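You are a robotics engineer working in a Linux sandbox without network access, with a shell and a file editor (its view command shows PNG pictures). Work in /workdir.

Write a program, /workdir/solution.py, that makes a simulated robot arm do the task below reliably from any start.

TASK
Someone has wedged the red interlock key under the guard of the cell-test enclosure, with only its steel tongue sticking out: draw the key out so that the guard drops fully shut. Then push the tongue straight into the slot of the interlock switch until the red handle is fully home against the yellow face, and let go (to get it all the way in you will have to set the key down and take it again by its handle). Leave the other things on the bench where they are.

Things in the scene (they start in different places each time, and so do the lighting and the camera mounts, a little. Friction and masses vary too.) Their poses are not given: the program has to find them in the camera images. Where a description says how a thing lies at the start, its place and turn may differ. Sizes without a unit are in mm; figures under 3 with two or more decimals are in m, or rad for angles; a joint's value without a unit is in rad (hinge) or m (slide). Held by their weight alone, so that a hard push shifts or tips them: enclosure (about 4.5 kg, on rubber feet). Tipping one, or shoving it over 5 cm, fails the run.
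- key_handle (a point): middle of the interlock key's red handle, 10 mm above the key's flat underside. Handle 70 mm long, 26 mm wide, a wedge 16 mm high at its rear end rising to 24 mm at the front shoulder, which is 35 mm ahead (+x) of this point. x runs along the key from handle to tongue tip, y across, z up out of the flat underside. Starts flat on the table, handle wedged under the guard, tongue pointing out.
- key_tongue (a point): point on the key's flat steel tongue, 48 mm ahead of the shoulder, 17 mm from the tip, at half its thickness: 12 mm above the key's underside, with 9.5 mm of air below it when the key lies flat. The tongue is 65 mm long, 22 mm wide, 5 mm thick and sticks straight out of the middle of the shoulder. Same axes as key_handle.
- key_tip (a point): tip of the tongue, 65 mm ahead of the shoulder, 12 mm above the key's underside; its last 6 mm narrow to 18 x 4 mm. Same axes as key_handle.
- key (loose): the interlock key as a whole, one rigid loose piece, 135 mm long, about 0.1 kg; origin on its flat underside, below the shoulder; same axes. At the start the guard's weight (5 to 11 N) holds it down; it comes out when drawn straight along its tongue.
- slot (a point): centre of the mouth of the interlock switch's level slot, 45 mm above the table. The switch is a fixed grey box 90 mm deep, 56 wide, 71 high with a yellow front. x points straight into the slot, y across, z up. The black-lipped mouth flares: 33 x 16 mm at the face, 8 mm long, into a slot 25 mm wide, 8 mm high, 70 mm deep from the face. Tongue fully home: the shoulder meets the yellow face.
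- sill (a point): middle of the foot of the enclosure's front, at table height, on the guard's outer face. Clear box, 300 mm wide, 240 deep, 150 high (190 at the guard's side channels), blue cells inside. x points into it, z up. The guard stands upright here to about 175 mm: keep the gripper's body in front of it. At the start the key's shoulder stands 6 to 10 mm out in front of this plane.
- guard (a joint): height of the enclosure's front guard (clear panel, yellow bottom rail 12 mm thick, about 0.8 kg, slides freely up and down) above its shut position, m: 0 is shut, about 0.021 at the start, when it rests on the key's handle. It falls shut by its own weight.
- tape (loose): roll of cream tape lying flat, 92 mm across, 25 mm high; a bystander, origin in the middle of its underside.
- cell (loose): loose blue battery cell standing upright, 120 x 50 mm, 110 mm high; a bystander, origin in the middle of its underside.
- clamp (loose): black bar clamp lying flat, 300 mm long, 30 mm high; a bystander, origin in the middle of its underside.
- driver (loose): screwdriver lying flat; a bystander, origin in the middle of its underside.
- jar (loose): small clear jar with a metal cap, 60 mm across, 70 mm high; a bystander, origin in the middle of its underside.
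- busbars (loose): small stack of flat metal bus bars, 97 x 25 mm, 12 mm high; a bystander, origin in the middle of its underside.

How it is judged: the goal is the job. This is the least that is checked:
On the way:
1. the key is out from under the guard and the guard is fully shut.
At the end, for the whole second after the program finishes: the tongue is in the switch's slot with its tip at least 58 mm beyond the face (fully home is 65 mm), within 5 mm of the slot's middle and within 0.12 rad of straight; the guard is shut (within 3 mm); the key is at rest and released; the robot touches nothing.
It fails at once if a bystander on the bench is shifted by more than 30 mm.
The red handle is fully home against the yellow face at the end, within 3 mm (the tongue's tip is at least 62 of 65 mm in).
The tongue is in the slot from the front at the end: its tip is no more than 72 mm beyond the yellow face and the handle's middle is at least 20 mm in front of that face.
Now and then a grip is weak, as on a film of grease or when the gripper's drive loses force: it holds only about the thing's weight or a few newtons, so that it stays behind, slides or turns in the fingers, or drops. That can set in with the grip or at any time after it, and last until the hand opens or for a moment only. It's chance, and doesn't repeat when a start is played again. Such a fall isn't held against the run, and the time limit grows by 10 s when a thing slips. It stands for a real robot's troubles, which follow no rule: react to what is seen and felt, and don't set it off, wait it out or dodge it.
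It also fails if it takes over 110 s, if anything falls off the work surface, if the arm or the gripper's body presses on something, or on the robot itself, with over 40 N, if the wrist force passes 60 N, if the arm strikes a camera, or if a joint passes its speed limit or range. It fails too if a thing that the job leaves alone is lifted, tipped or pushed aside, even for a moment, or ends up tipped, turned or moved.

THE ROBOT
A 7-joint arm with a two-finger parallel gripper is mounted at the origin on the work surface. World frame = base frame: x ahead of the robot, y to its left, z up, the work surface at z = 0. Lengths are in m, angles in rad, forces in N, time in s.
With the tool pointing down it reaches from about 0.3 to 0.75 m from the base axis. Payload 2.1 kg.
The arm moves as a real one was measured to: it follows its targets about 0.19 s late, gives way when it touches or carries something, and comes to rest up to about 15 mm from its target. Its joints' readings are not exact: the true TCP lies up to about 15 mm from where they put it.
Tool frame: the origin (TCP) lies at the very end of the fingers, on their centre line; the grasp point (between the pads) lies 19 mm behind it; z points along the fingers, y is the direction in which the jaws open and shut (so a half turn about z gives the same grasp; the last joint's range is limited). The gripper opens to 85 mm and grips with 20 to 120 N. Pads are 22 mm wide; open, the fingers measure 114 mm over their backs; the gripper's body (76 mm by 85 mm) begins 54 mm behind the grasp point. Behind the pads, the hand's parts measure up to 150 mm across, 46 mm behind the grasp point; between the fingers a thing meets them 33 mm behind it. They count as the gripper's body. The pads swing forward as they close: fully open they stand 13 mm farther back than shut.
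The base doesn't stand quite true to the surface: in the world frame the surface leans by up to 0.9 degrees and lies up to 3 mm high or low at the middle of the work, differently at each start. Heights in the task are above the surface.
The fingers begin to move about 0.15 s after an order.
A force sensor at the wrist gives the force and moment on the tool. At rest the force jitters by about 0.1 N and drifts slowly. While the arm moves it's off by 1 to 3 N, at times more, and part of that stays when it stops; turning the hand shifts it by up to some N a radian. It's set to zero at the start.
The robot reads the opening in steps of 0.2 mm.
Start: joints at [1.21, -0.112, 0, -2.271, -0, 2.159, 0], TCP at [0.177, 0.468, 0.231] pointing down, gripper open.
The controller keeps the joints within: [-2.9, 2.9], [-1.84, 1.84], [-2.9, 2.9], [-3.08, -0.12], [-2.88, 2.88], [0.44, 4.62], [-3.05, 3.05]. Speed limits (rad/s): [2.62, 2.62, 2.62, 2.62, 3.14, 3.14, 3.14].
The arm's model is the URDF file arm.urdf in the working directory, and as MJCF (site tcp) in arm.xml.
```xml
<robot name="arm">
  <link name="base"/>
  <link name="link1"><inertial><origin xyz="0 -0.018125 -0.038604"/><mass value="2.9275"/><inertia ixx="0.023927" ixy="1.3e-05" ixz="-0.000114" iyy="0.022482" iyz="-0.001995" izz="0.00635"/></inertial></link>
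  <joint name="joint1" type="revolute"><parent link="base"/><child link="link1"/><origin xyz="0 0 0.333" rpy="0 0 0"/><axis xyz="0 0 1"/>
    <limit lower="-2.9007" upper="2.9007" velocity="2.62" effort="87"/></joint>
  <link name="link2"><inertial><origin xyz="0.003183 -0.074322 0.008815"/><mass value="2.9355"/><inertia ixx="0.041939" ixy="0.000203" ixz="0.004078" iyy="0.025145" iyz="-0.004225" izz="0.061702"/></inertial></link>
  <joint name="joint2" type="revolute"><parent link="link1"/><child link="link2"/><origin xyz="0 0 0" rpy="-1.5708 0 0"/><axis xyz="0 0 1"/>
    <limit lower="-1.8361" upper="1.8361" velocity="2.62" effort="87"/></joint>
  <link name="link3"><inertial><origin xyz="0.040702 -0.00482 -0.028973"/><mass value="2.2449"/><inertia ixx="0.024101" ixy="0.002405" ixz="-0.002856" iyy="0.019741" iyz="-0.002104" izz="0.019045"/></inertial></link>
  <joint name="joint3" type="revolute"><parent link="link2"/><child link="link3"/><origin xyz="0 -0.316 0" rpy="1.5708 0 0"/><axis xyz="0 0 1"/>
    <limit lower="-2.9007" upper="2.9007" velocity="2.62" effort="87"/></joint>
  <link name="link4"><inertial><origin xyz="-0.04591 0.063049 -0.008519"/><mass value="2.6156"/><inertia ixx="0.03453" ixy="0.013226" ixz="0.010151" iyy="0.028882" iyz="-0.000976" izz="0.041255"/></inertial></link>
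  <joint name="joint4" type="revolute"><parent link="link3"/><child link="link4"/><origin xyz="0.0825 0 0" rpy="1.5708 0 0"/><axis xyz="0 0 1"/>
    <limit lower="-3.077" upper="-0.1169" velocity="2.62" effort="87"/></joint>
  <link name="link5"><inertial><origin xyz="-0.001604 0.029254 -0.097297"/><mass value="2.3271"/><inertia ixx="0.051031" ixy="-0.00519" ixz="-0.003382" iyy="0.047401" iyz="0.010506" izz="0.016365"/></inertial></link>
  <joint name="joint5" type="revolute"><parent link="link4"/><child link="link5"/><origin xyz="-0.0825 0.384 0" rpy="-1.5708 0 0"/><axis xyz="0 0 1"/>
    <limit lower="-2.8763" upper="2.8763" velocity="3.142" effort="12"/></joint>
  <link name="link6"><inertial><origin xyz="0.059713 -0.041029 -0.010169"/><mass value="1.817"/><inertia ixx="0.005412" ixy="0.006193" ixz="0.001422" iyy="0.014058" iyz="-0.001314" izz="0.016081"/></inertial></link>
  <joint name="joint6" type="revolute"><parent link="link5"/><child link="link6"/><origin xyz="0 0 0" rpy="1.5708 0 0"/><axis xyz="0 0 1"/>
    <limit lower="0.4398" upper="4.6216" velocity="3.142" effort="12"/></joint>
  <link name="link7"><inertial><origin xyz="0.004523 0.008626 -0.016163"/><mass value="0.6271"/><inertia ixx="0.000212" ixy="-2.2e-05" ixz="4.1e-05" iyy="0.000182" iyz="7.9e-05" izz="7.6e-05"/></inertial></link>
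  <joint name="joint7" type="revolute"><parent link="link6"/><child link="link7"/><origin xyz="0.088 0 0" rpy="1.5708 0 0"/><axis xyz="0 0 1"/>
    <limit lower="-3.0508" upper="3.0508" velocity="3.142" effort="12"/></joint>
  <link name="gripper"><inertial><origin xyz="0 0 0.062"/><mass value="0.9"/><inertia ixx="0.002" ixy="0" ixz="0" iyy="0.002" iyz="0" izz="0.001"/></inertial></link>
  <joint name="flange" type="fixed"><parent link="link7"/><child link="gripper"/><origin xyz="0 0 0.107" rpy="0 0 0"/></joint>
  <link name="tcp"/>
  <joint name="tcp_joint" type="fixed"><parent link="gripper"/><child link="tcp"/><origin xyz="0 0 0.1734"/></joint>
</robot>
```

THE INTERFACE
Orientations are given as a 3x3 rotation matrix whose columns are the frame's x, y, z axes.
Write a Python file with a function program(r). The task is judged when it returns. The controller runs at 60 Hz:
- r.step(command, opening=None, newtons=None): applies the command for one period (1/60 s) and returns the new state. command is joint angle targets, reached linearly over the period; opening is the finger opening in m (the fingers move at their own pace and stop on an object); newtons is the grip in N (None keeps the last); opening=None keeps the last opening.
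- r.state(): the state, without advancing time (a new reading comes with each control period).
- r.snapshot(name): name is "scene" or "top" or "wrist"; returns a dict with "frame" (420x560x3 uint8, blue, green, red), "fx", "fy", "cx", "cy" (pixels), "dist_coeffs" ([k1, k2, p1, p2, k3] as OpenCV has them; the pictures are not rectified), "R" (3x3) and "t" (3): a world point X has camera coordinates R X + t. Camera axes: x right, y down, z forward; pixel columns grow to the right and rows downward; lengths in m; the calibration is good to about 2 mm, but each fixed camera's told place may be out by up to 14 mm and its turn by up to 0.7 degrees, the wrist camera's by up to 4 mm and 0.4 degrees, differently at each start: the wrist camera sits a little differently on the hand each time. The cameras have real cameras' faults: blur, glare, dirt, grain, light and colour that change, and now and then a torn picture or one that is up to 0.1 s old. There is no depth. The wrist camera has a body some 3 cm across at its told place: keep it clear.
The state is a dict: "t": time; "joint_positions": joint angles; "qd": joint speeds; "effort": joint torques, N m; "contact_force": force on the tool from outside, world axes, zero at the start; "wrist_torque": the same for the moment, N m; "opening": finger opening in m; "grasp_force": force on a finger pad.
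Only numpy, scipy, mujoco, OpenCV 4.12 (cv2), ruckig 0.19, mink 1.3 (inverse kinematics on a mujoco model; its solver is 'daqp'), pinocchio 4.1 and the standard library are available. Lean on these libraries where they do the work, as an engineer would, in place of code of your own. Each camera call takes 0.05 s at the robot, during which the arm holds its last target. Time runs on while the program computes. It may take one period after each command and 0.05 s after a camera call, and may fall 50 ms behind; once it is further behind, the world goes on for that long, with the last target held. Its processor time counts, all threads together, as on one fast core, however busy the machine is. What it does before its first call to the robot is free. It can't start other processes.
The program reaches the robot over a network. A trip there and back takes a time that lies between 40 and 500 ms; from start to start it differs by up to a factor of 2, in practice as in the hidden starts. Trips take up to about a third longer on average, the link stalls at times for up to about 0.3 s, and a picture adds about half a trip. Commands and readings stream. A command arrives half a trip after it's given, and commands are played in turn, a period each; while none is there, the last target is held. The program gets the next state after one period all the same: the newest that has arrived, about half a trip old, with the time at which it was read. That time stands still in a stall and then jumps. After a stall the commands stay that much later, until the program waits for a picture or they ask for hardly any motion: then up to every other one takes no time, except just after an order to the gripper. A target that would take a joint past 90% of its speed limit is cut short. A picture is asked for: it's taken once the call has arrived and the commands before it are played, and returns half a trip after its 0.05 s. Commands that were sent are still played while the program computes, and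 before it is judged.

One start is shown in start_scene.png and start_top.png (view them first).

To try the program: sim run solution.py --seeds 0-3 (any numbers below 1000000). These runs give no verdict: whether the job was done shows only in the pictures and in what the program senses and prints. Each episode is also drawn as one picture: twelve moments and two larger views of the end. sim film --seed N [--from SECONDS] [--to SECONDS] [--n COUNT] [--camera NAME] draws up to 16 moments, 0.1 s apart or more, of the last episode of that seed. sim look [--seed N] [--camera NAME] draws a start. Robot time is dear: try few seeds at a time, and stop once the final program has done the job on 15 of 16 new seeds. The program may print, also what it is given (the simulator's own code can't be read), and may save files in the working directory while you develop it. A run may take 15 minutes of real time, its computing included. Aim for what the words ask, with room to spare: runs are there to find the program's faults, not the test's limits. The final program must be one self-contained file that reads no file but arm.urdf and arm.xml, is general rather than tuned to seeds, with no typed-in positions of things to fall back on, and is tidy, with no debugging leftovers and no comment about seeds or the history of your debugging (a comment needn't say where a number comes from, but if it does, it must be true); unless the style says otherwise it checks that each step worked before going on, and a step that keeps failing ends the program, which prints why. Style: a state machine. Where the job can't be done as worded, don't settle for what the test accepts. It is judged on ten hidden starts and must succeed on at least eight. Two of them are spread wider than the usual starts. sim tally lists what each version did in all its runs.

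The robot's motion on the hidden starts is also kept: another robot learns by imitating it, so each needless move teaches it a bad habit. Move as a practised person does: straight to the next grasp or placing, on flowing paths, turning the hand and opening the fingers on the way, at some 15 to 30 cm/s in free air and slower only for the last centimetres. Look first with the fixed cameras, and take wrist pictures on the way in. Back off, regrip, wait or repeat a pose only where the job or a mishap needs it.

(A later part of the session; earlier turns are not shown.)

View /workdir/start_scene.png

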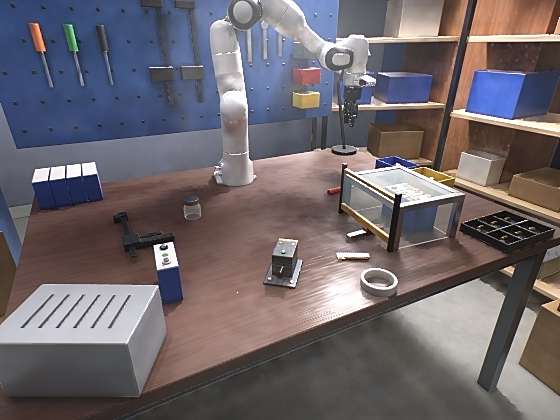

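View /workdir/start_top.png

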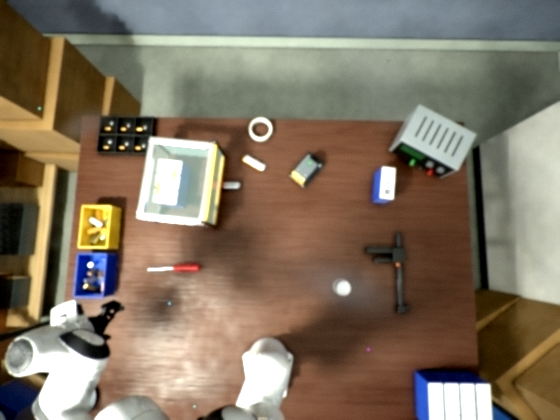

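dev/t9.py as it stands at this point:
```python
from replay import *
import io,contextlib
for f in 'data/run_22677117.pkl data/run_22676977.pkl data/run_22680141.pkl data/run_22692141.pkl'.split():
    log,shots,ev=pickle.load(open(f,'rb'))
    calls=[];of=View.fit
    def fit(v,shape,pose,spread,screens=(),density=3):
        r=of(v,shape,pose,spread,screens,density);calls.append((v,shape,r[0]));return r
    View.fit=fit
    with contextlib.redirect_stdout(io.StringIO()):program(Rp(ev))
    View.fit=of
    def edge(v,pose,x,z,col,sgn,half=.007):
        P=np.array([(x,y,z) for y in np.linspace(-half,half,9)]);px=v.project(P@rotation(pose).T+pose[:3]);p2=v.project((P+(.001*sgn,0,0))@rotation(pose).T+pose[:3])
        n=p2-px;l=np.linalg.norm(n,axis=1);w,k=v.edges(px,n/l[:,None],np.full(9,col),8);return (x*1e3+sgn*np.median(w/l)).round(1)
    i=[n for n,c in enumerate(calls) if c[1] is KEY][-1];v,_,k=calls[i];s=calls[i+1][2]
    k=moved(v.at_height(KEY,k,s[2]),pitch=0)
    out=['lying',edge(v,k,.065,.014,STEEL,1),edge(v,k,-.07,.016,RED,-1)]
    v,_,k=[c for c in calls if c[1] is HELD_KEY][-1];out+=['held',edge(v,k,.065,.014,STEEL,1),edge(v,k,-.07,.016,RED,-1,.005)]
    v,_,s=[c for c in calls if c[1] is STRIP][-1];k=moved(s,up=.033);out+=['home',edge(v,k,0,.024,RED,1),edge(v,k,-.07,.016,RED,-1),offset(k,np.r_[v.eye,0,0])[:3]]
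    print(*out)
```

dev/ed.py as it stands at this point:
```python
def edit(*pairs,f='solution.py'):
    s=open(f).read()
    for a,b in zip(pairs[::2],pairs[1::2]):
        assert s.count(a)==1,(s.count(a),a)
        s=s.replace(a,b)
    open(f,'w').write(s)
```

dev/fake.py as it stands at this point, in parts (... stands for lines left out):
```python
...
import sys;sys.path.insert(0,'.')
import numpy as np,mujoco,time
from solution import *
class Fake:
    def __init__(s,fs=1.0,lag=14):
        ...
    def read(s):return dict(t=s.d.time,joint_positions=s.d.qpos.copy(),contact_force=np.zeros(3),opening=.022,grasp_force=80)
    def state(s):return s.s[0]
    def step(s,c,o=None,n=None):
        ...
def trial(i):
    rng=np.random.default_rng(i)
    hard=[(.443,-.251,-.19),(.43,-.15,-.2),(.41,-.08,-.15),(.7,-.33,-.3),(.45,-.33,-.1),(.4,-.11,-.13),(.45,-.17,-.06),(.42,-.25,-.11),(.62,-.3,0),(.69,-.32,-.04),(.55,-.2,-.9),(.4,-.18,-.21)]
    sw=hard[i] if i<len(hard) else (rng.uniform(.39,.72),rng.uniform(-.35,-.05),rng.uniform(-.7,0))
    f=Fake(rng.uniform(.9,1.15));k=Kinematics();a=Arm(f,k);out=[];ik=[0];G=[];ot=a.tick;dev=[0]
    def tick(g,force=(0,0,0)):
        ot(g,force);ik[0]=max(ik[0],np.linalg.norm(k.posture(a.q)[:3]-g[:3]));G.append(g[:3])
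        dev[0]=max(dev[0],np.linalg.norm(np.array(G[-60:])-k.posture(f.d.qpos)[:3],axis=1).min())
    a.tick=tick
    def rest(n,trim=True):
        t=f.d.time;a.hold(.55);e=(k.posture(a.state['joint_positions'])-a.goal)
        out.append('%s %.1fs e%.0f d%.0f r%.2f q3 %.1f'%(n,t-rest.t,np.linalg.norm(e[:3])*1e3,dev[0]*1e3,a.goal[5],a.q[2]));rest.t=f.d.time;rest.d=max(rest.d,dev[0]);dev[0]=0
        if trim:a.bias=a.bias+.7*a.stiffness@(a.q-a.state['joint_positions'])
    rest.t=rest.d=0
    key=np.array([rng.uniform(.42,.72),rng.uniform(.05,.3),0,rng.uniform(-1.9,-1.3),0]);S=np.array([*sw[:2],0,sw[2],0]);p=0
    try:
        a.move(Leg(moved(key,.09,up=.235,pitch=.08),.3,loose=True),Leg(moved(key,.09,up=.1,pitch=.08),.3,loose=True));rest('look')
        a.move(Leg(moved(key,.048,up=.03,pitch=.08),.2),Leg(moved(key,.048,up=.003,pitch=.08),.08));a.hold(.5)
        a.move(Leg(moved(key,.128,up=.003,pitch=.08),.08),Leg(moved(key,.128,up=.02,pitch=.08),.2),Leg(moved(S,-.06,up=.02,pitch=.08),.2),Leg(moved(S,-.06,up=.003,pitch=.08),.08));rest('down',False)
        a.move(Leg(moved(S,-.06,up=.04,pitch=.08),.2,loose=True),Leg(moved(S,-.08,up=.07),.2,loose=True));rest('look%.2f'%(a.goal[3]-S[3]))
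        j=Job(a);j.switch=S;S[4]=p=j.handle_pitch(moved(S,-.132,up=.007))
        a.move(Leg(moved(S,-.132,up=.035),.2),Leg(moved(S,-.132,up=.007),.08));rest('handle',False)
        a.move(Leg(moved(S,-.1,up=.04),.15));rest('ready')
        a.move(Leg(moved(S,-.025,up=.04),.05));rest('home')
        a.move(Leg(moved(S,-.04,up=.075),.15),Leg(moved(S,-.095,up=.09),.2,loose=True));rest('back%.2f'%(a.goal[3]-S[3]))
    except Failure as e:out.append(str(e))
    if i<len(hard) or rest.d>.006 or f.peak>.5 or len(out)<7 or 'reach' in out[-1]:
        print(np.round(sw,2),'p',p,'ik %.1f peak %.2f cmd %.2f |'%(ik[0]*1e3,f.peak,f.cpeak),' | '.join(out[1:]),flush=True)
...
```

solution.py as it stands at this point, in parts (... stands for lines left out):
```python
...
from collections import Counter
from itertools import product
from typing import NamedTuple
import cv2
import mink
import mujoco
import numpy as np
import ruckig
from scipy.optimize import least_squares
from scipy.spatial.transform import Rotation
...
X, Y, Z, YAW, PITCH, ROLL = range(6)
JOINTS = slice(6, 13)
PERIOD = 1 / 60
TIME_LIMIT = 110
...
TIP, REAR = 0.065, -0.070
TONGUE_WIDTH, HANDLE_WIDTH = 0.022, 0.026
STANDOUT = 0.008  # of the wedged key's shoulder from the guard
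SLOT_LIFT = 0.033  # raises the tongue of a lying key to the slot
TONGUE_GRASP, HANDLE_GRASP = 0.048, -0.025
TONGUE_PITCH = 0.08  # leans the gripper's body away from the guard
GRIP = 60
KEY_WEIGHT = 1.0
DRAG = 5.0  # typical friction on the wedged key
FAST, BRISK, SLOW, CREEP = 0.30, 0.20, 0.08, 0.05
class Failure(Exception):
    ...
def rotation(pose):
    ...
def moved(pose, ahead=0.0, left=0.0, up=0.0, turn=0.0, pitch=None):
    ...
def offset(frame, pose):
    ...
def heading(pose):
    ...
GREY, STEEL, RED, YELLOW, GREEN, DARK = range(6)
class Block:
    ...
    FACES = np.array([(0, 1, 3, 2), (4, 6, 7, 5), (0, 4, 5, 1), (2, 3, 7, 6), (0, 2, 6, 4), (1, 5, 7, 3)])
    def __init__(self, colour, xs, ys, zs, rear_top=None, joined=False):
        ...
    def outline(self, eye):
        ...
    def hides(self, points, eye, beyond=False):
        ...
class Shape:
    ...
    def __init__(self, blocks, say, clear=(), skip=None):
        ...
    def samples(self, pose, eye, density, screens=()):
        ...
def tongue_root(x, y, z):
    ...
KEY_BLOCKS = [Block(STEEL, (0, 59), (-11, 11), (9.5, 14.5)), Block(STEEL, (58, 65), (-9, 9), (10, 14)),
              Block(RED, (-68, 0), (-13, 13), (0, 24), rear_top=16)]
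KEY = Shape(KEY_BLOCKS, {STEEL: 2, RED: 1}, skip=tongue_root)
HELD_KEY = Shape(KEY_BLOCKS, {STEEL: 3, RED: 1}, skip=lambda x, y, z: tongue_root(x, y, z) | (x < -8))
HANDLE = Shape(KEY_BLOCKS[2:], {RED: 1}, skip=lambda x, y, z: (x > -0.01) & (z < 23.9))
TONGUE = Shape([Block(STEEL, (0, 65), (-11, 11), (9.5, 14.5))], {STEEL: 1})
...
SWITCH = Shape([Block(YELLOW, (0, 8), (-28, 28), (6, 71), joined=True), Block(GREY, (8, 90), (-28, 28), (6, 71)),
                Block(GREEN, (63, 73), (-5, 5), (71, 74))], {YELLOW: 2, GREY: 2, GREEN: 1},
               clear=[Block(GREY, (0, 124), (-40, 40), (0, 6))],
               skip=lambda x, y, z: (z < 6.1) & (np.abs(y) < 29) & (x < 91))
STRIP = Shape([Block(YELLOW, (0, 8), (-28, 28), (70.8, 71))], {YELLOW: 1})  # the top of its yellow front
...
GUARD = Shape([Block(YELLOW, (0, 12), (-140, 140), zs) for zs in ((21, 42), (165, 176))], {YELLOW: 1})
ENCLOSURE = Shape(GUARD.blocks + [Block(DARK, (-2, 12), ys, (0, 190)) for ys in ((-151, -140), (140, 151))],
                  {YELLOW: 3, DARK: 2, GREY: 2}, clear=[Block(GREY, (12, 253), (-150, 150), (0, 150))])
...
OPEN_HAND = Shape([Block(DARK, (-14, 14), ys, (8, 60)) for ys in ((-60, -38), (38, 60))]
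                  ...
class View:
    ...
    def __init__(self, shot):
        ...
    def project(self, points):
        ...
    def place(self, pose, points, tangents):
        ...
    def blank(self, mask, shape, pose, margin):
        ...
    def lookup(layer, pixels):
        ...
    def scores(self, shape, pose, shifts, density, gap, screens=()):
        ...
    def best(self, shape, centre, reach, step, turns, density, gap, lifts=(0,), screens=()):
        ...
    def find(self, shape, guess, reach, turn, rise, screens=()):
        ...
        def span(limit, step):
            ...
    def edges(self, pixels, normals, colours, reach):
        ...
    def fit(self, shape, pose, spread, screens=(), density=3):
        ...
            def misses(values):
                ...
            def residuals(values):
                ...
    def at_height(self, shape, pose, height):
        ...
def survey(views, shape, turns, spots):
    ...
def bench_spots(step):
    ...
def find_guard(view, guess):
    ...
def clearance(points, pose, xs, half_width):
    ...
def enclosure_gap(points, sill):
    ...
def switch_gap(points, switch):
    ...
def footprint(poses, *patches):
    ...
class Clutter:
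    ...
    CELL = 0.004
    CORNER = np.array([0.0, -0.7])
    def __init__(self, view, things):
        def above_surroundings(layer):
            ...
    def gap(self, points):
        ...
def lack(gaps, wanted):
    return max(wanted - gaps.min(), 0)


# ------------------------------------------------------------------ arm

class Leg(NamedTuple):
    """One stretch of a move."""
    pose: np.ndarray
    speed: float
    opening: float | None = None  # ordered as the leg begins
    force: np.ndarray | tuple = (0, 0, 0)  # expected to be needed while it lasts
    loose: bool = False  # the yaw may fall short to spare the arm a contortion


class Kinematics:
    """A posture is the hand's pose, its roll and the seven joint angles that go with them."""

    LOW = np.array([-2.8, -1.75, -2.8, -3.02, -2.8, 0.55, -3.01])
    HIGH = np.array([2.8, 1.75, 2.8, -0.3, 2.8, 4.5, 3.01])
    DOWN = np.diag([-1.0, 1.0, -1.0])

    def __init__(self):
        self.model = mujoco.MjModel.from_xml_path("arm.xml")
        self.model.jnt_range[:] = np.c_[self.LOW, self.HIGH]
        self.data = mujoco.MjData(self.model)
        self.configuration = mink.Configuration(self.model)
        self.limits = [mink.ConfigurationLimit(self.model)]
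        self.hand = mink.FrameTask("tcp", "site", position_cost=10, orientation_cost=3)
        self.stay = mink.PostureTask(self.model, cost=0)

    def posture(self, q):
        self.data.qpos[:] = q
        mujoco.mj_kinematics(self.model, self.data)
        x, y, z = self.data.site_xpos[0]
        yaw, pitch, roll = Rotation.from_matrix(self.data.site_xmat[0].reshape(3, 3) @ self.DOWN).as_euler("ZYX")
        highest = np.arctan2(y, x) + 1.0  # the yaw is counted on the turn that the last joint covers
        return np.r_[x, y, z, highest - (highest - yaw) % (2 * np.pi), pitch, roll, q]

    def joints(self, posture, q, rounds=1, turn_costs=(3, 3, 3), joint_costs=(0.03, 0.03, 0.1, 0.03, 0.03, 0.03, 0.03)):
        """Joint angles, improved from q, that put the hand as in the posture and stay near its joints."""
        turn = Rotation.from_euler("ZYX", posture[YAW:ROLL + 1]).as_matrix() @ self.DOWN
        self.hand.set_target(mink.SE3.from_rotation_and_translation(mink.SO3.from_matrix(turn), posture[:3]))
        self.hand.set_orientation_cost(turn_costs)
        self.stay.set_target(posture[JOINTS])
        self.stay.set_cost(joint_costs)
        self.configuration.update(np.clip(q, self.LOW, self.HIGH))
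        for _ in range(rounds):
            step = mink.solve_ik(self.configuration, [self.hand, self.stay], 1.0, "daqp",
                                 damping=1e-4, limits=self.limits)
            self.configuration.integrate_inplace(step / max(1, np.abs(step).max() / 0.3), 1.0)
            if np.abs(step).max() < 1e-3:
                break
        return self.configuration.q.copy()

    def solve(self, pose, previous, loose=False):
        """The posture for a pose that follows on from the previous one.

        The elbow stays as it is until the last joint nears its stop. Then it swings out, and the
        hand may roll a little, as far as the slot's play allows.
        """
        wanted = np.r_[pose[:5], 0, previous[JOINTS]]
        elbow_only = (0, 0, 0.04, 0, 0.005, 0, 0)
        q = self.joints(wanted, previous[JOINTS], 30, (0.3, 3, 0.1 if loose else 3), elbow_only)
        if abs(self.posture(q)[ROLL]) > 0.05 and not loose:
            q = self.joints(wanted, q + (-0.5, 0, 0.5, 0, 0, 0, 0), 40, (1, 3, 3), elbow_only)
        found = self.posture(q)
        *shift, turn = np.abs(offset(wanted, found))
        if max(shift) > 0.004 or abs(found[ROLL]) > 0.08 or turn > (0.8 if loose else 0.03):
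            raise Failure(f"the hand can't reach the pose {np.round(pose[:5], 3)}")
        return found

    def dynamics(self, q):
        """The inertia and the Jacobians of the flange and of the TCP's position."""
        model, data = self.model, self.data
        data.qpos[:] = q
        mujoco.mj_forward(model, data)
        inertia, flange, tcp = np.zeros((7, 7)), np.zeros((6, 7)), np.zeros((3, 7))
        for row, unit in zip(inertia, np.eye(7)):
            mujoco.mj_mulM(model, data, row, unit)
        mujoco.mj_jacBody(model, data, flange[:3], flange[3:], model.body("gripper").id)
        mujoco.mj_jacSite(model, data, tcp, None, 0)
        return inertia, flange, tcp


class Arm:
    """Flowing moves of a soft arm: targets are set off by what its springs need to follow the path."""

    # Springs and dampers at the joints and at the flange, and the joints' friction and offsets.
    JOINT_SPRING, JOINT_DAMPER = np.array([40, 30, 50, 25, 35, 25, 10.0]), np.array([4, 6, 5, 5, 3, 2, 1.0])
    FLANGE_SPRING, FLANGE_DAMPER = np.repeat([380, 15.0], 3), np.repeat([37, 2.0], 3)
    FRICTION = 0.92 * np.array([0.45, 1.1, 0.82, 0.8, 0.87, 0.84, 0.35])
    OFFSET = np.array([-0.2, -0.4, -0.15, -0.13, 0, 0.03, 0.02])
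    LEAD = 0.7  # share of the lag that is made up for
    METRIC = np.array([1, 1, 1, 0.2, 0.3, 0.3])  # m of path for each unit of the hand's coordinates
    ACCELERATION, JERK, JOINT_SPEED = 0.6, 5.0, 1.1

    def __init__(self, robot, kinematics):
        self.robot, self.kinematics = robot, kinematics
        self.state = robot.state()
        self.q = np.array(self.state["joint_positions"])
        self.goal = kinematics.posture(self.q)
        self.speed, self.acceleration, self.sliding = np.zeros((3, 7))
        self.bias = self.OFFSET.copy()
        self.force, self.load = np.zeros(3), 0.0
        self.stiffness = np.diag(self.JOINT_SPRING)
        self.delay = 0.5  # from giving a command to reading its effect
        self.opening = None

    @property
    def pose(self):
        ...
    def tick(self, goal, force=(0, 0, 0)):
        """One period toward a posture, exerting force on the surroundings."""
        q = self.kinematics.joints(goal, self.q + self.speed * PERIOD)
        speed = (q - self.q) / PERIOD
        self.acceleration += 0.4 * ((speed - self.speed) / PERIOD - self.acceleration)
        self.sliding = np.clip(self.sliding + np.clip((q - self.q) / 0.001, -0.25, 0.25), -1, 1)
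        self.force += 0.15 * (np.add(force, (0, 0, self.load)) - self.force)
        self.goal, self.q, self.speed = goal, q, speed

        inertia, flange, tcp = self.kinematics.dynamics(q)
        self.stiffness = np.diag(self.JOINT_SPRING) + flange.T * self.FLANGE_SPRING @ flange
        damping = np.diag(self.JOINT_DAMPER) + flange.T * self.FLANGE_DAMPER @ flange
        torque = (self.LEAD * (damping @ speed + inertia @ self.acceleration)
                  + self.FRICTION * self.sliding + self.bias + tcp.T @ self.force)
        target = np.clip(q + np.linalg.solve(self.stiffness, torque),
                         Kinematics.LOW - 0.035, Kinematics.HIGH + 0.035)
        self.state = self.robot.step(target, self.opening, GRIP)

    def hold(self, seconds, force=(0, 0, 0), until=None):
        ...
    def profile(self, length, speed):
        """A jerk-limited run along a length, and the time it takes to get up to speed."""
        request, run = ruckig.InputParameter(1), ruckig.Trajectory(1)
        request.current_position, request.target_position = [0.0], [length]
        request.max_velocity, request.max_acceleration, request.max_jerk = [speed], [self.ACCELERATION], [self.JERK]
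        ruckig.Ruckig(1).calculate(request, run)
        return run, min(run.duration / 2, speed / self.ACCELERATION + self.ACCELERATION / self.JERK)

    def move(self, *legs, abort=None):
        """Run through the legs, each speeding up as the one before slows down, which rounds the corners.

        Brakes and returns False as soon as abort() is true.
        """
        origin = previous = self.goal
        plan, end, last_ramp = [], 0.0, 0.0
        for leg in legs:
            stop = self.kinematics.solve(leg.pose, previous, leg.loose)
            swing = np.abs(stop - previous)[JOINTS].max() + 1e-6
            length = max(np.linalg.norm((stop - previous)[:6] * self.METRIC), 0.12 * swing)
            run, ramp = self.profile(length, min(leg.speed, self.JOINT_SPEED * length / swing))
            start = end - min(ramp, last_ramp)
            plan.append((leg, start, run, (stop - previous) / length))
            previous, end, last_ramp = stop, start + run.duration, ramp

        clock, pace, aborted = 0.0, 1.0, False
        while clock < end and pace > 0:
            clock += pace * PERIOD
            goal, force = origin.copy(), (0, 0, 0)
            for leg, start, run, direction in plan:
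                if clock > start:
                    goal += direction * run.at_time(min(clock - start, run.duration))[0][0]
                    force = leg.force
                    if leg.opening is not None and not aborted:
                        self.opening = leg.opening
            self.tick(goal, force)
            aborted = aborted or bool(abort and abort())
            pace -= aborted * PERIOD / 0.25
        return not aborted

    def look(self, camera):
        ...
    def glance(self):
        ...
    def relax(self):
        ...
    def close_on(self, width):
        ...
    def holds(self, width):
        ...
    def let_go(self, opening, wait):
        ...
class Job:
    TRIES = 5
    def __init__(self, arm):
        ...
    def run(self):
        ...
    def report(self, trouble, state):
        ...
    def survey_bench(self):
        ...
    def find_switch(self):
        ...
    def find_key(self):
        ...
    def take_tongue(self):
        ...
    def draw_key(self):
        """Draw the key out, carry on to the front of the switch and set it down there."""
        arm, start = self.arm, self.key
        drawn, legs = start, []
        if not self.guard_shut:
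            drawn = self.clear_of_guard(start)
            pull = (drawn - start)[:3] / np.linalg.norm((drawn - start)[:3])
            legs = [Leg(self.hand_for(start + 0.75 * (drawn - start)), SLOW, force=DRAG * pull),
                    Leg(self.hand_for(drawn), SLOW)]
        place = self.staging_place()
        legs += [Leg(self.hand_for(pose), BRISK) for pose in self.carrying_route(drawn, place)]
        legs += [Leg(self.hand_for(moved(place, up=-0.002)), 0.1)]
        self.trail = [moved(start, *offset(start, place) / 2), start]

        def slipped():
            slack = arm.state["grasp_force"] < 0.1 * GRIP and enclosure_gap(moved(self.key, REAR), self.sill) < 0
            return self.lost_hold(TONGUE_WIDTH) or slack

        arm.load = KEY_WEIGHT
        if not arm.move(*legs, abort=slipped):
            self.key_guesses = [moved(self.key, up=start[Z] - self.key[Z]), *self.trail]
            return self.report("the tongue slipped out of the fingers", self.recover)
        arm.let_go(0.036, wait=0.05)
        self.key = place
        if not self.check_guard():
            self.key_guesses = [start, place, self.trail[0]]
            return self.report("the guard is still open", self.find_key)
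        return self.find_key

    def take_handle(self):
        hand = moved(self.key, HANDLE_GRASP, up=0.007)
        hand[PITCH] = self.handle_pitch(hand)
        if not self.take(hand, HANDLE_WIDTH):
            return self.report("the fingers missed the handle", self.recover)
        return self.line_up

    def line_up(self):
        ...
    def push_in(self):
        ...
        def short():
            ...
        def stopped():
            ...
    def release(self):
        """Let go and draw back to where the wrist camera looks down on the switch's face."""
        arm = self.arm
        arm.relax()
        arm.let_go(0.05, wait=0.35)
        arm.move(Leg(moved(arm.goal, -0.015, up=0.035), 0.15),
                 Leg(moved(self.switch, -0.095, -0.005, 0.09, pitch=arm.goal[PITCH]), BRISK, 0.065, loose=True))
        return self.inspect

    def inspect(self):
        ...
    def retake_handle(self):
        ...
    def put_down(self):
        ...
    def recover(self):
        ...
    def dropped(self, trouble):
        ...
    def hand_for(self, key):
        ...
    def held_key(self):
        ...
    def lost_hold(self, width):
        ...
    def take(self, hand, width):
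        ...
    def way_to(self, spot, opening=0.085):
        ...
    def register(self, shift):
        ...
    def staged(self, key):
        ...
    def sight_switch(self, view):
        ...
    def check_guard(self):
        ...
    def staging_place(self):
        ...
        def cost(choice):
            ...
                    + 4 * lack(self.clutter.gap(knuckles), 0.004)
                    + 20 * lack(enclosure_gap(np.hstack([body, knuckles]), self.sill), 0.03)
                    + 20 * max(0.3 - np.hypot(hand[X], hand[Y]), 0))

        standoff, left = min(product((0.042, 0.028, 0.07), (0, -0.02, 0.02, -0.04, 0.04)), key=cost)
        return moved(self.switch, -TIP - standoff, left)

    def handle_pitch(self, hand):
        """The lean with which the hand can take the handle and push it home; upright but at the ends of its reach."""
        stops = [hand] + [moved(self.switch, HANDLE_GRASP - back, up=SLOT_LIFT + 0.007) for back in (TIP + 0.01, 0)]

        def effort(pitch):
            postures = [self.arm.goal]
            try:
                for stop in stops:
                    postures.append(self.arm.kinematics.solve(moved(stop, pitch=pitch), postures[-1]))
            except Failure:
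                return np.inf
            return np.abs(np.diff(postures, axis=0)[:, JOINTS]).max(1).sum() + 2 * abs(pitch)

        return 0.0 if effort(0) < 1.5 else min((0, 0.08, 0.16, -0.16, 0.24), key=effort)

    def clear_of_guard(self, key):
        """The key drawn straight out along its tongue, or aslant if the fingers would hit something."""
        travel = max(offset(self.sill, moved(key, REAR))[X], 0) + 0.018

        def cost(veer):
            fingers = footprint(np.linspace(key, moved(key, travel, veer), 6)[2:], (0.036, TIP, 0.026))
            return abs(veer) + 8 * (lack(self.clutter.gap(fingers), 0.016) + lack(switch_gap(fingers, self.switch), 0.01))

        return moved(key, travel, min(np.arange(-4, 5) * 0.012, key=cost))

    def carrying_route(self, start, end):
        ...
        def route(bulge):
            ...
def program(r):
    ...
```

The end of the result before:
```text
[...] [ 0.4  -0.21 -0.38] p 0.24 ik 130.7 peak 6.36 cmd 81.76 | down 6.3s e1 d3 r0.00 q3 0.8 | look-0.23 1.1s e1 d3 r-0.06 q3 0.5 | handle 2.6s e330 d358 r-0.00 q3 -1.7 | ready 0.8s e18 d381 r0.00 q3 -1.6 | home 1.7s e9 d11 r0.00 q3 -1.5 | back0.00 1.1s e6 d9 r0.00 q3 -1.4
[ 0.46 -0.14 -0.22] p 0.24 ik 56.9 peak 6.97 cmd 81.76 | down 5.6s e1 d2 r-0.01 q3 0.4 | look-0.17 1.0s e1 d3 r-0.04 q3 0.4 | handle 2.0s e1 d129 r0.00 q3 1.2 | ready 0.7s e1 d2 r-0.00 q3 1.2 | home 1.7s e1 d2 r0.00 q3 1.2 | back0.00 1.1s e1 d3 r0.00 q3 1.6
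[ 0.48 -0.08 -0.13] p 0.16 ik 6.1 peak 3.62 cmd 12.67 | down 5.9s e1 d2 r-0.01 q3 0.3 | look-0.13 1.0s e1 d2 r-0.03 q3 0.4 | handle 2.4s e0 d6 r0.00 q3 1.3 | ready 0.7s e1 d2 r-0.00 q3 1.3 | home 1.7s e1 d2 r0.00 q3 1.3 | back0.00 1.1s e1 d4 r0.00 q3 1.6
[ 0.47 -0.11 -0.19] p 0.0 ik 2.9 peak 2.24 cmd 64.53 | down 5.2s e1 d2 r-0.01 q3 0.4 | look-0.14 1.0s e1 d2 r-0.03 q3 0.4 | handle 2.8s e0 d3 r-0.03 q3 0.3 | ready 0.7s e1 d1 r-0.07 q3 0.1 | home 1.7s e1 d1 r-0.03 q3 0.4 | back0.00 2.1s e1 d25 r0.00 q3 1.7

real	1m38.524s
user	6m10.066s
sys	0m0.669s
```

```bash
cd /workdir && cp solution.py dev/v5.py && cat > dev/t9.py <<'EOF'
import sys;sys.path.insert(0,'.')
from solution import *
k=Kinematics()
def solve(pose,tilt):
    turn = Rotation.from_euler("ZYX", [pose[3],pose[4],0]).as_matrix() @ k.DOWN
    def res(q):
        k.data.qpos[:]=q;mujoco.mj_kinematics(k.model,k.data)
        return np.r_[(k.data.site_xpos[0]-pose[:3])*3,Rotation.from_matrix(k.data.site_xmat[0].reshape(3,3)@turn.T).as_rotvec(),np.sin(q[1])*np.sin(q[2])-tilt,1e-3*q[2]]
    b=np.arctan2(pose[1],pose[0]);s=1.0*(tilt>0)
    r=least_squares(res,[b-s,.5,s,-2.2,-.5*s,2.5,-np.pi+b-pose[3]+.3*s])
    return r.x,r.cost
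np.set_printoptions(precision=2,suppress=True,linewidth=200)
for r in (.3,.35,.45,.55,.65,.72):
  for z in (0.005,.09):
    for t in (0,.2,.4,.6,.8):
        q,c=solve(np.array([r,0,z,0,0]),t);print(r,z,t,q,'%.0e'%c)
EOF
python dev/t9.py; sed -n 1,40p dev/t6.py
```

```text
0.3 0.005 0 [-0.   -0.04 -0.   -3.02 -0.    2.99 -3.14] 1e-18
0.3 0.005 0.2 [-1.79  0.2   1.54 -2.96 -0.87  2.88 -2.55] 1e-06
0.3 0.005 0.4 [-1.79  0.41  1.46 -2.92 -1.19  2.7  -2.33] 1e-06
0.3 0.005 0.6 [-1.83  0.65  1.45 -2.89 -1.37  2.48 -2.24] 1e-06
0.3 0.005 0.8 [-1.88  0.94  1.44 -2.88 -1.51  2.21 -2.2 ] 1e-06
0.3 0.09 0 [-0.   -0.44 -0.   -3.03 -0.    2.59 -3.14] 1e-19
0.3 0.09 0.2 [-2.79  0.47  2.68 -3.02 -0.37  2.56 -2.89] 4e-06
0.3 0.09 0.4 [-2.5   0.57  2.31 -2.99 -0.69  2.46 -2.68] 3e-06
0.3 0.09 0.6 [-2.28  0.74  2.04 -2.96 -0.94  2.31 -2.5 ] 2e-06
0.3 0.09 0.8 [-2.13  0.99  1.87 -2.93 -1.15  2.07 -2.37] 2e-06
0.35 0.005 0 [-0.    0.06  0.   -2.87 -0.    2.93 -3.14] 2e-22
0.35 0.005 0.2 [-1.34  0.22  1.15 -2.83 -0.74  2.84 -2.62] 7e-07
0.35 0.005 0.4 [-1.53  0.43  1.28 -2.78 -1.08  2.67 -2.39] 8e-07
0.35 0.005 0.6 [-1.64  0.66  1.35 -2.75 -1.29  2.47 -2.27] 9e-07
0.35 0.005 0.8 [-1.71  0.95  1.39 -2.74 -1.45  2.2  -2.21] 1e-06
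0.35 0.09 0 [-0.   -0.27 -0.   -2.88 -0.    2.61 -3.14] 1e-26
0.35 0.09 0.2 [-2.55  0.33  2.47 -2.86 -0.38  2.57 -2.87] 3e-06
0.35 0.09 0.4 [-2.21  0.47  2.07 -2.84 -0.7   2.47 -2.65] 2e-06
0.35 0.09 0.6 [-2.03  0.68  1.86 -2.8  -0.95  2.31 -2.48] 2e-06
0.35 0.09 0.8 [-1.93  0.95  1.76 -2.77 -1.16  2.08 -2.35] 2e-06
0.45 0.005 0 [-0.    0.24  0.   -2.56 -0.    2.8  -3.14] 7e-31
0.45 0.005 0.2 [-0.76  0.33  0.67 -2.53 -0.54  2.74 -2.75] 2e-07
0.45 0.005 0.4 [-1.12  0.5   0.99 -2.49 -0.89  2.6  -2.51] 5e-07
0.45 0.005 0.6 [-1.3   0.71  1.16 -2.46 -1.14  2.42 -2.37] 7e-07
0.45 0.005 0.8 [-1.42  0.98  1.29 -2.44 -1.34  2.18 -2.28] 8e-07
0.45 0.09 0 [-0.    0.01  0.   -2.56 -0.    2.57 -3.14] 8e-21
0.45 0.09 0.2 [-1.54  0.2   1.5  -2.55 -0.36  2.53 -2.88] 1e-06
0.45 0.09 0.4 [-1.57  0.41  1.51 -2.52 -0.66  2.44 -2.67] 1e-06
0.45 0.09 0.6 [-1.58  0.64  1.53 -2.49 -0.92  2.28 -2.5 ] 1e-06
0.45 0.09 0.8 [-1.58  0.93  1.56 -2.46 -1.14  2.06 -2.37] 1e-06
0.55 0.005 0 [-0.    0.43  0.   -2.21 -0.    2.65 -3.14] 4e-17
0.55 0.005 0.2 [-0.47  0.49  0.44 -2.2  -0.4   2.61 -2.86] 1e-07
0.55 0.005 0.4 [-0.8   0.61  0.77 -2.17 -0.74  2.5  -2.65] 3e-07
0.55 0.005 0.6 [-1.01  0.79  1.   -2.14 -1.    2.35 -2.5 ] 5e-07
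0.55 0.005 0.8 [-1.16  1.04  1.19 -2.11 -1.24  2.13 -2.39] 7e-07
0.55 0.09 0 [-0.    0.25 -0.   -2.22 -0.    2.47 -3.14] 9e-28
0.55 0.09 0.2 [-0.68  0.32  0.68 -2.21 -0.31  2.44 -2.92] 2e-07
0.55 0.09 0.4 [-1.02  0.48  1.03 -2.19 -0.6   2.35 -2.73] 5e-07
0.55 0.09 0.6 [-1.18  0.69  1.23 -2.16 -0.85  2.22 -2.58] 8e-07
0.55 0.09 0.8 [-1.27  0.95  1.38 -2.13 -1.1   2.02 -2.45] 1e-06
0.65 0.005 0 [-0.    0.65  0.   -1.81 -0.    2.47 -3.14] 2e-26
0.65 0.005 0.2 [-0.3   0.69  0.32 -1.8  -0.31  2.44 -2.95] 5e-08
0.65 0.005 0.4 [-0.55  0.78  0.61 -1.78 -0.61  2.36 -2.78] 2e-07
0.65 0.005 0.6 [-0.75  0.92  0.86 -1.76 -0.87  2.24 -2.64] 4e-07
0.65 0.005 0.8 [-0.9   1.12  1.1  -1.73 -1.14  2.07 -2.54] 6e-07
0.65 0.09 0 [-0.    0.5  -0.   -1.82 -0.    2.32 -3.14] 3e-21
0.65 0.09 0.2 [-0.36  0.54  0.4  -1.81 -0.27  2.29 -2.97] 8e-08
0.65 0.09 0.4 [-0.64  0.64  0.73 -1.79 -0.53  2.23 -2.82] 3e-07
0.65 0.09 0.6 [-0.84  0.8   0.99 -1.77 -0.78  2.12 -2.68] 5e-07
0.65 0.09 0.8 [-0.97  1.02  1.22 -1.74 -1.04  1.95 -2.57] 8e-07
0.72 0.005 0 [ 0.    0.85 -0.   -1.46 -0.    2.3  -3.14] 1e-19
0.72 0.005 0.2 [-0.21  0.87  0.27 -1.45 -0.27  2.28 -3.  ] 4e-08
0.72 0.005 0.4 [-0.4   0.93  0.52 -1.43 -0.53  2.23 -2.87] 1e-07
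0.72 0.005 0.6 [-0.56  1.04  0.77 -1.41 -0.79  2.13 -2.76] 3e-07
0.72 0.005 0.8 [-0.7   1.2   1.03 -1.39 -1.07  1.99 -2.66] 5e-07
0.72 0.09 0 [ 0.    0.71 -0.   -1.46 -0.    2.17 -3.14] 2e-31
0.72 0.09 0.2 [-0.23  0.73  0.3  -1.46 -0.24  2.15 -3.01] 5e-08
0.72 0.09 0.4 [-0.44  0.81  0.59 -1.44 -0.48  2.1  -2.89] 2e-07
0.72 0.09 0.6 [-0.61  0.92  0.85 -1.42 -0.73  2.02 -2.78] 4e-07
0.72 0.09 0.8 [-0.74  1.1   1.12 -1.4  -1.    1.88 -2.68] 6e-07
import sys,time;sys.path.insert(0,'dev');sys.path.insert(0,'.')
from solution import *;from draw import grid;import starts
np.set_printoptions(precision=0,suppress=True,linewidth=170)
class A:
    state={'t':0}
    def __init__(s,d):s.d=d;s.v={}
    def look(s,c):s.v[c]=View(s.d[c]);return s.v[c]
ims=[]
for i,d in starts.load():
    a=A(d);j=Job(a);t=time.process_time();n=j.survey_bench();t=time.process_time()-t
    t2=time.process_time();drawn=j.clear_of_guard(j.key);place=j.staging_place();route=[(p,0) for p in j.carrying_route(drawn,place)+[place]];t2=time.process_time()-t2
    az=np.arctan2(j.switch[1],j.switch[0])
    print(i,n.__name__,j.key[[0,1,3]]*1e3,j.switch[[0,1,3]]*1e3,'delta %.2f'%(j.switch[3]-az),'veer',offset(j.key,drawn)[1].round(3),'stage',offset(j.switch,place)[:2]*1e3,'lift',route[0][0][2],len(route),round(j.guard_reference[1],2),'%.2f %.2f'%(t,t2))
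    v=a.v['top'];im=v.image;im=(255*(im/255)**(np.log(.45)/np.log(np.clip(np.median(im)/255,.01,.9)))).astype(np.uint8)
    im=cv2.resize(im,None,fx=2,fy=2)
    c=np.argwhere(j.clutter.gaps==0)*.004+Clutter.CORNER
    for p in v.project(np.c_[c,np.full(len(c),.02)]):cv2.circle(im,tuple((p*2).astype(int)),1,(255,0,255),-1)
    for k in [j.key,drawn]+[r[0] for r in route]:
        p=v.project(np.array([moved(k,x)[:3] for x in(REAR,TIP)]));cv2.line(im,*[tuple((q*2).astype(int)) for q in p],(0,255,0),2)
    im=im[250:650,400:860];im=cv2.resize(im,None,fx=.52,fy=.52,interpolation=cv2.INTER_AREA);cv2.putText(im,str(i),(2,200),0,.5,(0,255,255),1);ims.append(im)
cv2.imwrite('pics/z.png',grid(ims,8))
```

```bash
cd /workdir && cat > dev/e1.py <<'EOF'
import sys;sys.path.insert(0,'dev')
from ed import edit
s=open('solution.py').read()
a=s.index('class Kinematics:');b=s.index('    def dynamics(self, q):')
s=s[:a]+'''class ElbowTask(mink.Task):
    """Holds the tilt of the elbow's hinge, sin(q2) sin(q3), which is zero with the elbow straight up."""

    def __init__(self):
        super().__init__(cost=np.ones(1))
        self.tilt = 0.0

    def compute_error(self, configuration):
        return np.array([np.sin(configuration.q[1:3]).prod() - self.tilt])

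    def compute_jacobian(self, configuration):
        q = configuration.q[1:3]
        return np.r_[0, np.cos(q) * np.sin(q[::-1]), 0, 0, 0, 0][None]


class Kinematics:
    """A posture is the hand's pose, its roll and the seven joint angles that go with them."""

    LOW = np.array([-2.8, -1.75, -2.8, -3.02, -2.8, 0.55, -3.0])
    HIGH = np.array([2.8, 1.75, 2.8, -0.3, 2.8, 4.5, 3.0])
    DOWN = np.diag([-1.0, 1.0, -1.0])
    TILTS = (0.0, 0.4, 0.6, 0.8)  # swinging the elbow out takes the last joint off its stop

    def __init__(self):
        self.model = mujoco.MjModel.from_xml_path("arm.xml")
        self.model.jnt_limited[:] = False  # postures are checked against LOW and HIGH instead
        self.data = mujoco.MjData(self.model)
        self.configuration = mink.Configuration(self.model)
        self.hand = mink.FrameTask("tcp", "site", position_cost=10, orientation_cost=3)
        self.stay = mink.PostureTask(self.model, cost=(0.03, 0.03, 0.1, 0.03, 0.03, 0.03, 0.03))
        self.elbow = ElbowTask()

    def posture(self, q):
        self.data.qpos[:] = q
        mujoco.mj_kinematics(self.model, self.data)
        x, y, z = self.data.site_xpos[0]
        yaw, pitch, roll = Rotation.from_matrix(self.data.site_xmat[0].reshape(3, 3) @ self.DOWN).as_euler("ZYX")
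        return np.r_[x, y, z, self.unwound(x, y, yaw), pitch, roll, q]

    @staticmethod
    def unwound(x, y, yaw):
        """The yaw counted on the turn that the last joint covers."""
        highest = np.arctan2(y, x) + 1.0
        return highest - (highest - yaw) % (2 * np.pi)

    def joints(self, posture, q, rounds=1, tilted=False):
        """Joint angles, improved from q, that put the hand as in the posture.

        They hold the elbow's tilt if tilted, else they stay near the posture's own joints.
        """
        turn = Rotation.from_euler("ZYX", posture[YAW:ROLL + 1]).as_matrix() @ self.DOWN
        self.hand.set_target(mink.SE3.from_rotation_and_translation(mink.SO3.from_matrix(turn), posture[:3]))
        self.stay.set_target(posture[JOINTS])
        self.configuration.update(q)
        for _ in range(rounds):
            step = mink.solve_ik(self.configuration, [self.hand, self.elbow if tilted else self.stay], 1.0, "daqp",
                                 damping=1e-4, limits=[])
            self.configuration.integrate_inplace(step / max(1, np.abs(step).max() / 0.4), 1.0)
            if np.abs(step).max() < 1e-3:
                break
        return self.configuration.q.copy()

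    def solve(self, pose, tilt, loose=False):
        """The posture for a pose and a tilt of the elbow, or None if the joints don't allow it."""
        bearing, out = np.arctan2(pose[Y], pose[X]), float(tilt > 0)
        wrist = bearing - self.unwound(pose[X], pose[Y], pose[YAW]) - np.pi
        guess = np.array([bearing - out, 0.3 + tilt / 2, out, -2.3, -1.5 * tilt, 2.5, wrist + tilt])
        self.elbow.tilt = tilt
        q = self.joints(np.r_[pose[:5], 0, guess], guess, 20, tilt > 0)
        if loose:
            q[-1] = np.clip(q[-1], self.LOW[-1], self.HIGH[-1])
        found = self.posture(q)
        reached = np.linalg.norm((found - np.r_[pose[:5], 0, q])[[X, Y, Z]]) < 0.002
        return found if reached and (self.LOW <= q).all() and (q <= self.HIGH).all() else None

    def least_tilt(self, poses):
        """The least tilt of the elbow that allows all the poses."""
        return next((tilt for tilt in self.TILTS if all(self.solve(pose, tilt) is not None for pose in poses)),
                    self.TILTS[-1])

'''+s[b:]
a=s.index('    def handle_pitch(');b=s.index('    def clear_of_guard')
s=s[:a]+'''    def tilt_for_switch(self, place):
        """One tilt of the elbow for all the work at the switch, with some turn to spare."""
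        stops = [moved(place, HANDLE_GRASP), moved(place, up=0.08), moved(self.switch, HANDLE_GRASP, up=0.05)]
        return self.arm.kinematics.least_tilt([moved(stop, turn=0.06) for stop in stops])

'''+s[b:]
open('solution.py','w').write(s)
edit('''    loose: bool = False  # the yaw may fall short to spare the arm a contortion
''','''    loose: bool = False  # the yaw may fall short at the last joint's stop
    tilt: float | None = None  # of the elbow, from this leg on
''',
'''            stop = self.kinematics.solve(leg.pose, previous, leg.loose)
''','''            stop = self.posture_for(leg)
''',
'''    def move(self, *legs, abort=None):''','''    def posture_for(self, leg):
        """The posture at a leg's end; the elbow swings farther out only if it must."""
        least = self.tilt if leg.tilt is None else leg.tilt
        for tilt in Kinematics.TILTS[Kinematics.TILTS.index(least):]:
            posture = self.kinematics.solve(leg.pose, tilt, leg.loose)
            if posture is not None:
                self.tilt = tilt
                return posture
        raise Failure(f"the hand can't reach the pose {np.round(leg.pose[:5], 3)}")

    def move(self, *legs, abort=None):''',
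'''        self.opening = None

''','''        self.opening, self.tilt = None, 0.0

''',
'''        speed = (q - self.q) / PERIOD
''','''        speed = np.clip((q - self.q) / PERIOD, -self.JOINT_SPEED_CAP, self.JOINT_SPEED_CAP)
        q = self.q + speed * PERIOD
''',
'''    ACCELERATION, JERK, JOINT_SPEED = 0.6, 5.0, 1.1
''','''    ACCELERATION, JERK = 0.6, 5.0
    JOINT_SPEED, JOINT_SPEED_CAP = 1.1, 1.8
''',
'''        hand = moved(self.key, HANDLE_GRASP, up=0.007)
        hand[PITCH] = self.handle_pitch(hand)
        if not self.take(hand, HANDLE_WIDTH):''','''        if not self.take(moved(self.key, HANDLE_GRASP, up=0.007), HANDLE_WIDTH):''',
'''-0.095, -0.005, 0.09, pitch=arm.goal[PITCH])''','''-0.095, -0.005, 0.09)''',
'''        reached = np.linalg.norm((found - np.r_[pose[:5], 0, q])[[X, Y, Z]]) < 0.002''','''        reached = np.linalg.norm(found[:3] - pose[:3]) < 0.002''',
)
EOF
python dev/e1.py; OMP_NUM_THREADS=1 python dev/t6.py | awk '{print}' | grep -o 'find_[a-z]* .*delta [-0-9.]*' | sort -k12 -n | sed 's/find_[a-z]* //' | awk '{print $NF, $0}' | sort -n | tail -22
```

```text
-0.23 [  605.    58. -1616.] [ 632. -156. -468.] delta -0.23
-0.18 [  498.   230. -1525.] [ 675. -154. -400.] delta -0.18
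-0.15 [  477.    90. -1518.] [ 442. -241. -650.] delta -0.15
-0.15 [  704.    83. -1600.] [ 627. -156. -394.] delta -0.15
-0.06 [  536.   168. -1718.] [ 621. -253. -450.] delta -0.06
-0.04 [  626.    88. -1628.] [ 530. -281. -530.] delta -0.04
-0.03 [  462.   155. -1624.] [ 638. -266. -420.] delta -0.03
-0.01 [  593.    88. -1529.] [ 406.  -84. -214.] delta -0.01
-0.00 [  547.   230. -1750.] [ 461. -321. -612.] delta -0.00
0.04 [  594.   138. -1553.] [ 469. -139. -250.] delta 0.04
0.06 [  512.   196. -1409.] [ 568. -176. -238.] delta 0.06
0.08 [  452.   116. -1692.] [ 485. -218. -338.] delta 0.08
0.08 [  524.    97. -1707.] [ 527. -234. -337.] delta 0.08
0.10 [  507.   118. -1499.] [ 600. -316. -382.] delta 0.10
0.10 [  690.   120. -1655.] [ 568. -263. -337.] delta 0.10
0.11 [  496.   275. -1797.] [ 632. -303. -339.] delta 0.11
0.15 [  528.   235. -1488.] [ 601. -273. -275.] delta 0.15
0.15 [  674.   180. -1338.] [ 646. -224. -186.] delta 0.15
0.17 [  594.   120. -1656.] [ 465. -226. -286.] delta 0.17
0.20 [  472.   253. -1777.] [ 642. -296. -234.] delta 0.20
0.27 [  593.   108. -1471.] [ 553. -294. -217.] delta 0.27
0.32 [  463.   219. -1471.] [ 448. -239. -173.] delta 0.32
```

```bash
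cd /workdir && cat > dev/e2.py <<'EOF'
import sys;sys.path.insert(0,'dev')
from ed import edit
edit('''    tilt: float | None = None  # of the elbow, from this leg on
''','''    tilt: float = 0.0  # the least tilt of the elbow at its end
''',
'''self.posture_for(leg)
''','''self.kinematics.end_of(leg, previous)
''',
'''    def posture_for(self, leg):
        """The posture at a leg's end; the elbow swings farther out only if it must."""
        least = self.tilt if leg.tilt is None else leg.tilt
        for tilt in Kinematics.TILTS[Kinematics.TILTS.index(least):]:
            posture = self.kinematics.solve(leg.pose, tilt, leg.loose)
            if posture is not None:
                self.tilt = tilt
                return posture
        raise Failure(f"the hand can't reach the pose {np.round(leg.pose[:5], 3)}")

''','',
'''    def least_tilt(self''','''    def end_of(self, leg, start):
        """The posture at a leg's end. The elbow keeps its tilt unless more is wanted or needed."""
        least = max(leg.tilt, np.sin(start[JOINTS][1:3]).prod() - 0.1)
        for tilt in self.TILTS:
            if tilt >= least and (posture := self.solve(leg.pose, tilt, leg.loose)) is not None:
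                return posture
        raise Failure(f"the hand can't reach the pose {np.round(leg.pose[:5], 3)}")

    def least_tilt(self''',
'''        self.opening, self.tilt = None, 0.0
''','''        self.opening = None
''',
'''        legs += [Leg(self.hand_for(pose), BRISK) for pose in self.carrying_route(drawn, place)]
''','''        lifted, *onward = map(self.hand_for, self.carrying_route(drawn, place))
        tilt = self.tilt_for_switch(place)
        legs += [Leg(lifted, BRISK)] + [Leg(hand, BRISK, tilt=tilt) for hand in onward]
''')
edit('''Leg(moved(S,-.06,up=.02,pitch=.08),.2),''','''Leg(moved(S,-.06,up=.02,pitch=.08),.2,tilt=p),''',
'''        a.move(Leg(moved(key,.128,up=.003''','''        j=Job(a);j.switch=S;t0=time.process_time();p=j.tilt_for_switch(moved(S,-.107));out.append('cpu %.3f'%(time.process_time()-t0))
        a.move(Leg(moved(key,.128,up=.003''',
'''        j=Job(a);j.switch=S;S[4]=p=j.handle_pitch(moved(S,-.132,up=.007))
''','','len(out)<7','len(out)<8',f='dev/fake.py')
EOF
python dev/e2.py; time OMP_NUM_THREADS=1 python dev/fake.py 2>&1 | cut -c1-330
```

```text
[ 0.43 -0.15 -0.2 ] p 0.4 ik 0.0 peak 0.43 cmd 0.48 | cpu 0.010 | down 5.9s e1 d2 r0.00 q3 1.1 | look-0.00 1.1s e2 d3 r-0.00 q3 1.8 | handle 1.3s e1 d2 r0.00 q3 1.4 | ready 0.7s e1 d1 r-0.00 q3 1.6 | home 1.7s e1 d1 r-0.00 q3 1.3 | back-0.00 1.1s e1 d2 r-0.00 q3 2.0
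[ 0.44 -0.25 -0.19] p 0.6 ik 0.0 peak 0.34 cmd 0.35 | cpu 0.015 | down 5.6s e1 d2 r-0.00 q3 1.1 | look-0.00 1.0s e1 d3 r-0.00 q3 1.5 | handle 1.1s e1 d2 r0.00 q3 1.3 | ready 0.7s e1 d2 r-0.00 q3 1.4 | home 1.7s e1 d1 r-0.00 q3 1.2 | back0.00 1.1s e1 d2 r0.00 q3 1.6
[ 0.7  -0.33 -0.3 ] p 0.8 ik 0.0 peak 0.31 cmd 0.38 | cpu 0.021 | down 6.3s e0 d3 r-0.00 q3 1.0 | look-0.00 1.0s e1 d3 r0.00 q3 1.1 | handle 1.1s e1 d1 r0.00 q3 1.1 | ready 0.7s e2 d2 r0.00 q3 1.1 | home 1.7s e1 d2 r0.00 q3 1.0 | back-0.00 1.1s e1 d2 r0.00 q3 1.2
[ 0.41 -0.08 -0.15] p 0.4 ik 0.1 peak 0.45 cmd 0.47 | cpu 0.010 | down 5.7s e1 d3 r0.00 q3 1.2 | look-0.00 1.1s e1 d2 r-0.00 q3 2.0 | handle 1.3s e0 d2 r0.00 q3 1.5 | ready 0.7s e1 d1 r-0.00 q3 1.8 | home 1.7s e0 d1 r-0.00 q3 1.4 | back-0.00 1.1s e0 d1 r-0.00 q3 2.2
[ 0.4  -0.11 -0.13] p 0.4 ik 0.0 peak 0.42 cmd 0.45 | cpu 0.009 | down 6.0s e1 d2 r0.00 q3 1.2 | look-0.00 1.1s e2 d3 r-0.00 q3 2.0 | handle 1.4s e2 d3 r0.00 q3 1.5 | ready 0.7s e1 d2 r-0.00 q3 1.8 | home 1.7s e1 d2 r-0.00 q3 1.4 | back-0.00 1.1s e1 d2 r-0.00 q3 2.2
[ 0.45 -0.33 -0.1 ] p 0.8 ik 0.0 peak 0.31 cmd 0.31 | cpu 0.007 | down 6.8s e2 d3 r0.00 q3 1.2 | look-0.00 1.0s e1 d3 r-0.00 q3 1.4 | handle 1.1s e2 d2 r-0.00 q3 1.3 | ready 0.7s e2 d2 r-0.00 q3 1.4 | home 1.7s e2 d2 r-0.00 q3 1.3 | back-0.02 1.1s e1 d2 r-0.00 q3 1.5
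[ 0.45 -0.17 -0.06] p 0.6 ik 0.0 peak 0.37 cmd 0.37 | cpu 0.014 | down 5.6s e1 d2 r-0.00 q3 1.2 | look-0.00 1.0s e1 d3 r-0.00 q3 1.6 | handle 1.1s e1 d2 r-0.00 q3 1.3 | ready 0.7s e1 d2 r-0.00 q3 1.5 | home 1.7s e1 d1 r0.00 q3 1.3 | back-0.00 1.1s e1 d2 r-0.00 q3 1.7
[ 0.42 -0.25 -0.11] p 0.8 ik 0.0 peak 0.33 cmd 0.35 | cpu 0.015 | down 6.6s e1 d2 r0.00 q3 1.3 | look0.00 1.0s e1 d2 r0.00 q3 1.6 | handle 1.1s e1 d2 r0.00 q3 1.4 | ready 0.7s e2 d2 r0.00 q3 1.5 | home 1.7s e1 d2 r-0.00 q3 1.4 | back0.00 1.1s e1 d2 r0.00 q3 1.6
[ 0.69 -0.32 -0.04] p 0.8 ik 0.0 peak 0.32 cmd 0.33 | cpu 0.009 | the hand can't reach the pose [ 0.63  -0.318  0.02  -0.04   0.08 ]
[ 0.62 -0.3   0.  ] p 0.8 ik 0.0 peak 0.41 cmd 0.47 | cpu 0.008 | the hand can't reach the pose [ 0.56 -0.3   0.02  0.    0.08]
[ 0.55 -0.2  -0.9 ] p 0.0 ik 0.0 peak 0.28 cmd 0.31 | cpu 0.005 | down 5.4s e1 d2 r-0.00 q3 0.0 | look0.00 1.0s e2 d3 r-0.00 q3 -0.0 | handle 1.1s e2 d2 r-0.00 q3 -0.0 | ready 0.7s e0 d2 r-0.00 q3 -0.0 | home 1.7s e1 d2 r0.00 q3 -0.0 | back0.00 1.1s e1 d2 r-0.00 q3 -0.0
[ 0.4  -0.18 -0.21] p 0.4 ik 0.0 peak 0.43 cmd 0.45 | cpu 0.010 | down 6.0s e1 d2 r0.00 q3 1.2 | look-0.00 1.1s e1 d2 r-0.00 q3 1.9 | handle 1.3s e0 d2 r0.00 q3 1.4 | ready 0.7s e1 d1 r0.00 q3 1.7 | home 1.7s e0 d1 r-0.00 q3 1.3 | back0.00 1.1s e0 d1 r0.00 q3 2.1
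[ 0.39 -0.13 -0.47] p 0.4 ik 0.1 peak 0.56 cmd 0.63 | cpu 0.010 | down 5.5s e1 d2 r0.00 q3 1.2 | look-0.00 1.1s e1 d3 r-0.00 q3 2.0 | handle 1.3s e3 d4 r0.00 q3 1.5 | ready 0.7s e2 d2 r-0.00 q3 1.8 | home 1.7s e1 d2 r-0.00 q3 1.4 | back-0.00 1.1s e1 d1 r-0.00 q3 2.2
[ 0.63 -0.34 -0.01] p 0.8 ik 0.0 peak 0.29 cmd 0.29 | cpu 0.009 | the hand can't reach the pose [ 0.57  -0.344  0.02  -0.013  0.08 ]
[ 0.69 -0.33 -0.05] p 0.8 ik 0.0 peak 0.33 cmd 0.32 | cpu 0.009 | the hand can't reach the pose [ 0.634 -0.325  0.02  -0.054  0.08 ]

real	1m34.850s
user	5m48.234s
sys	0m0.721s
```

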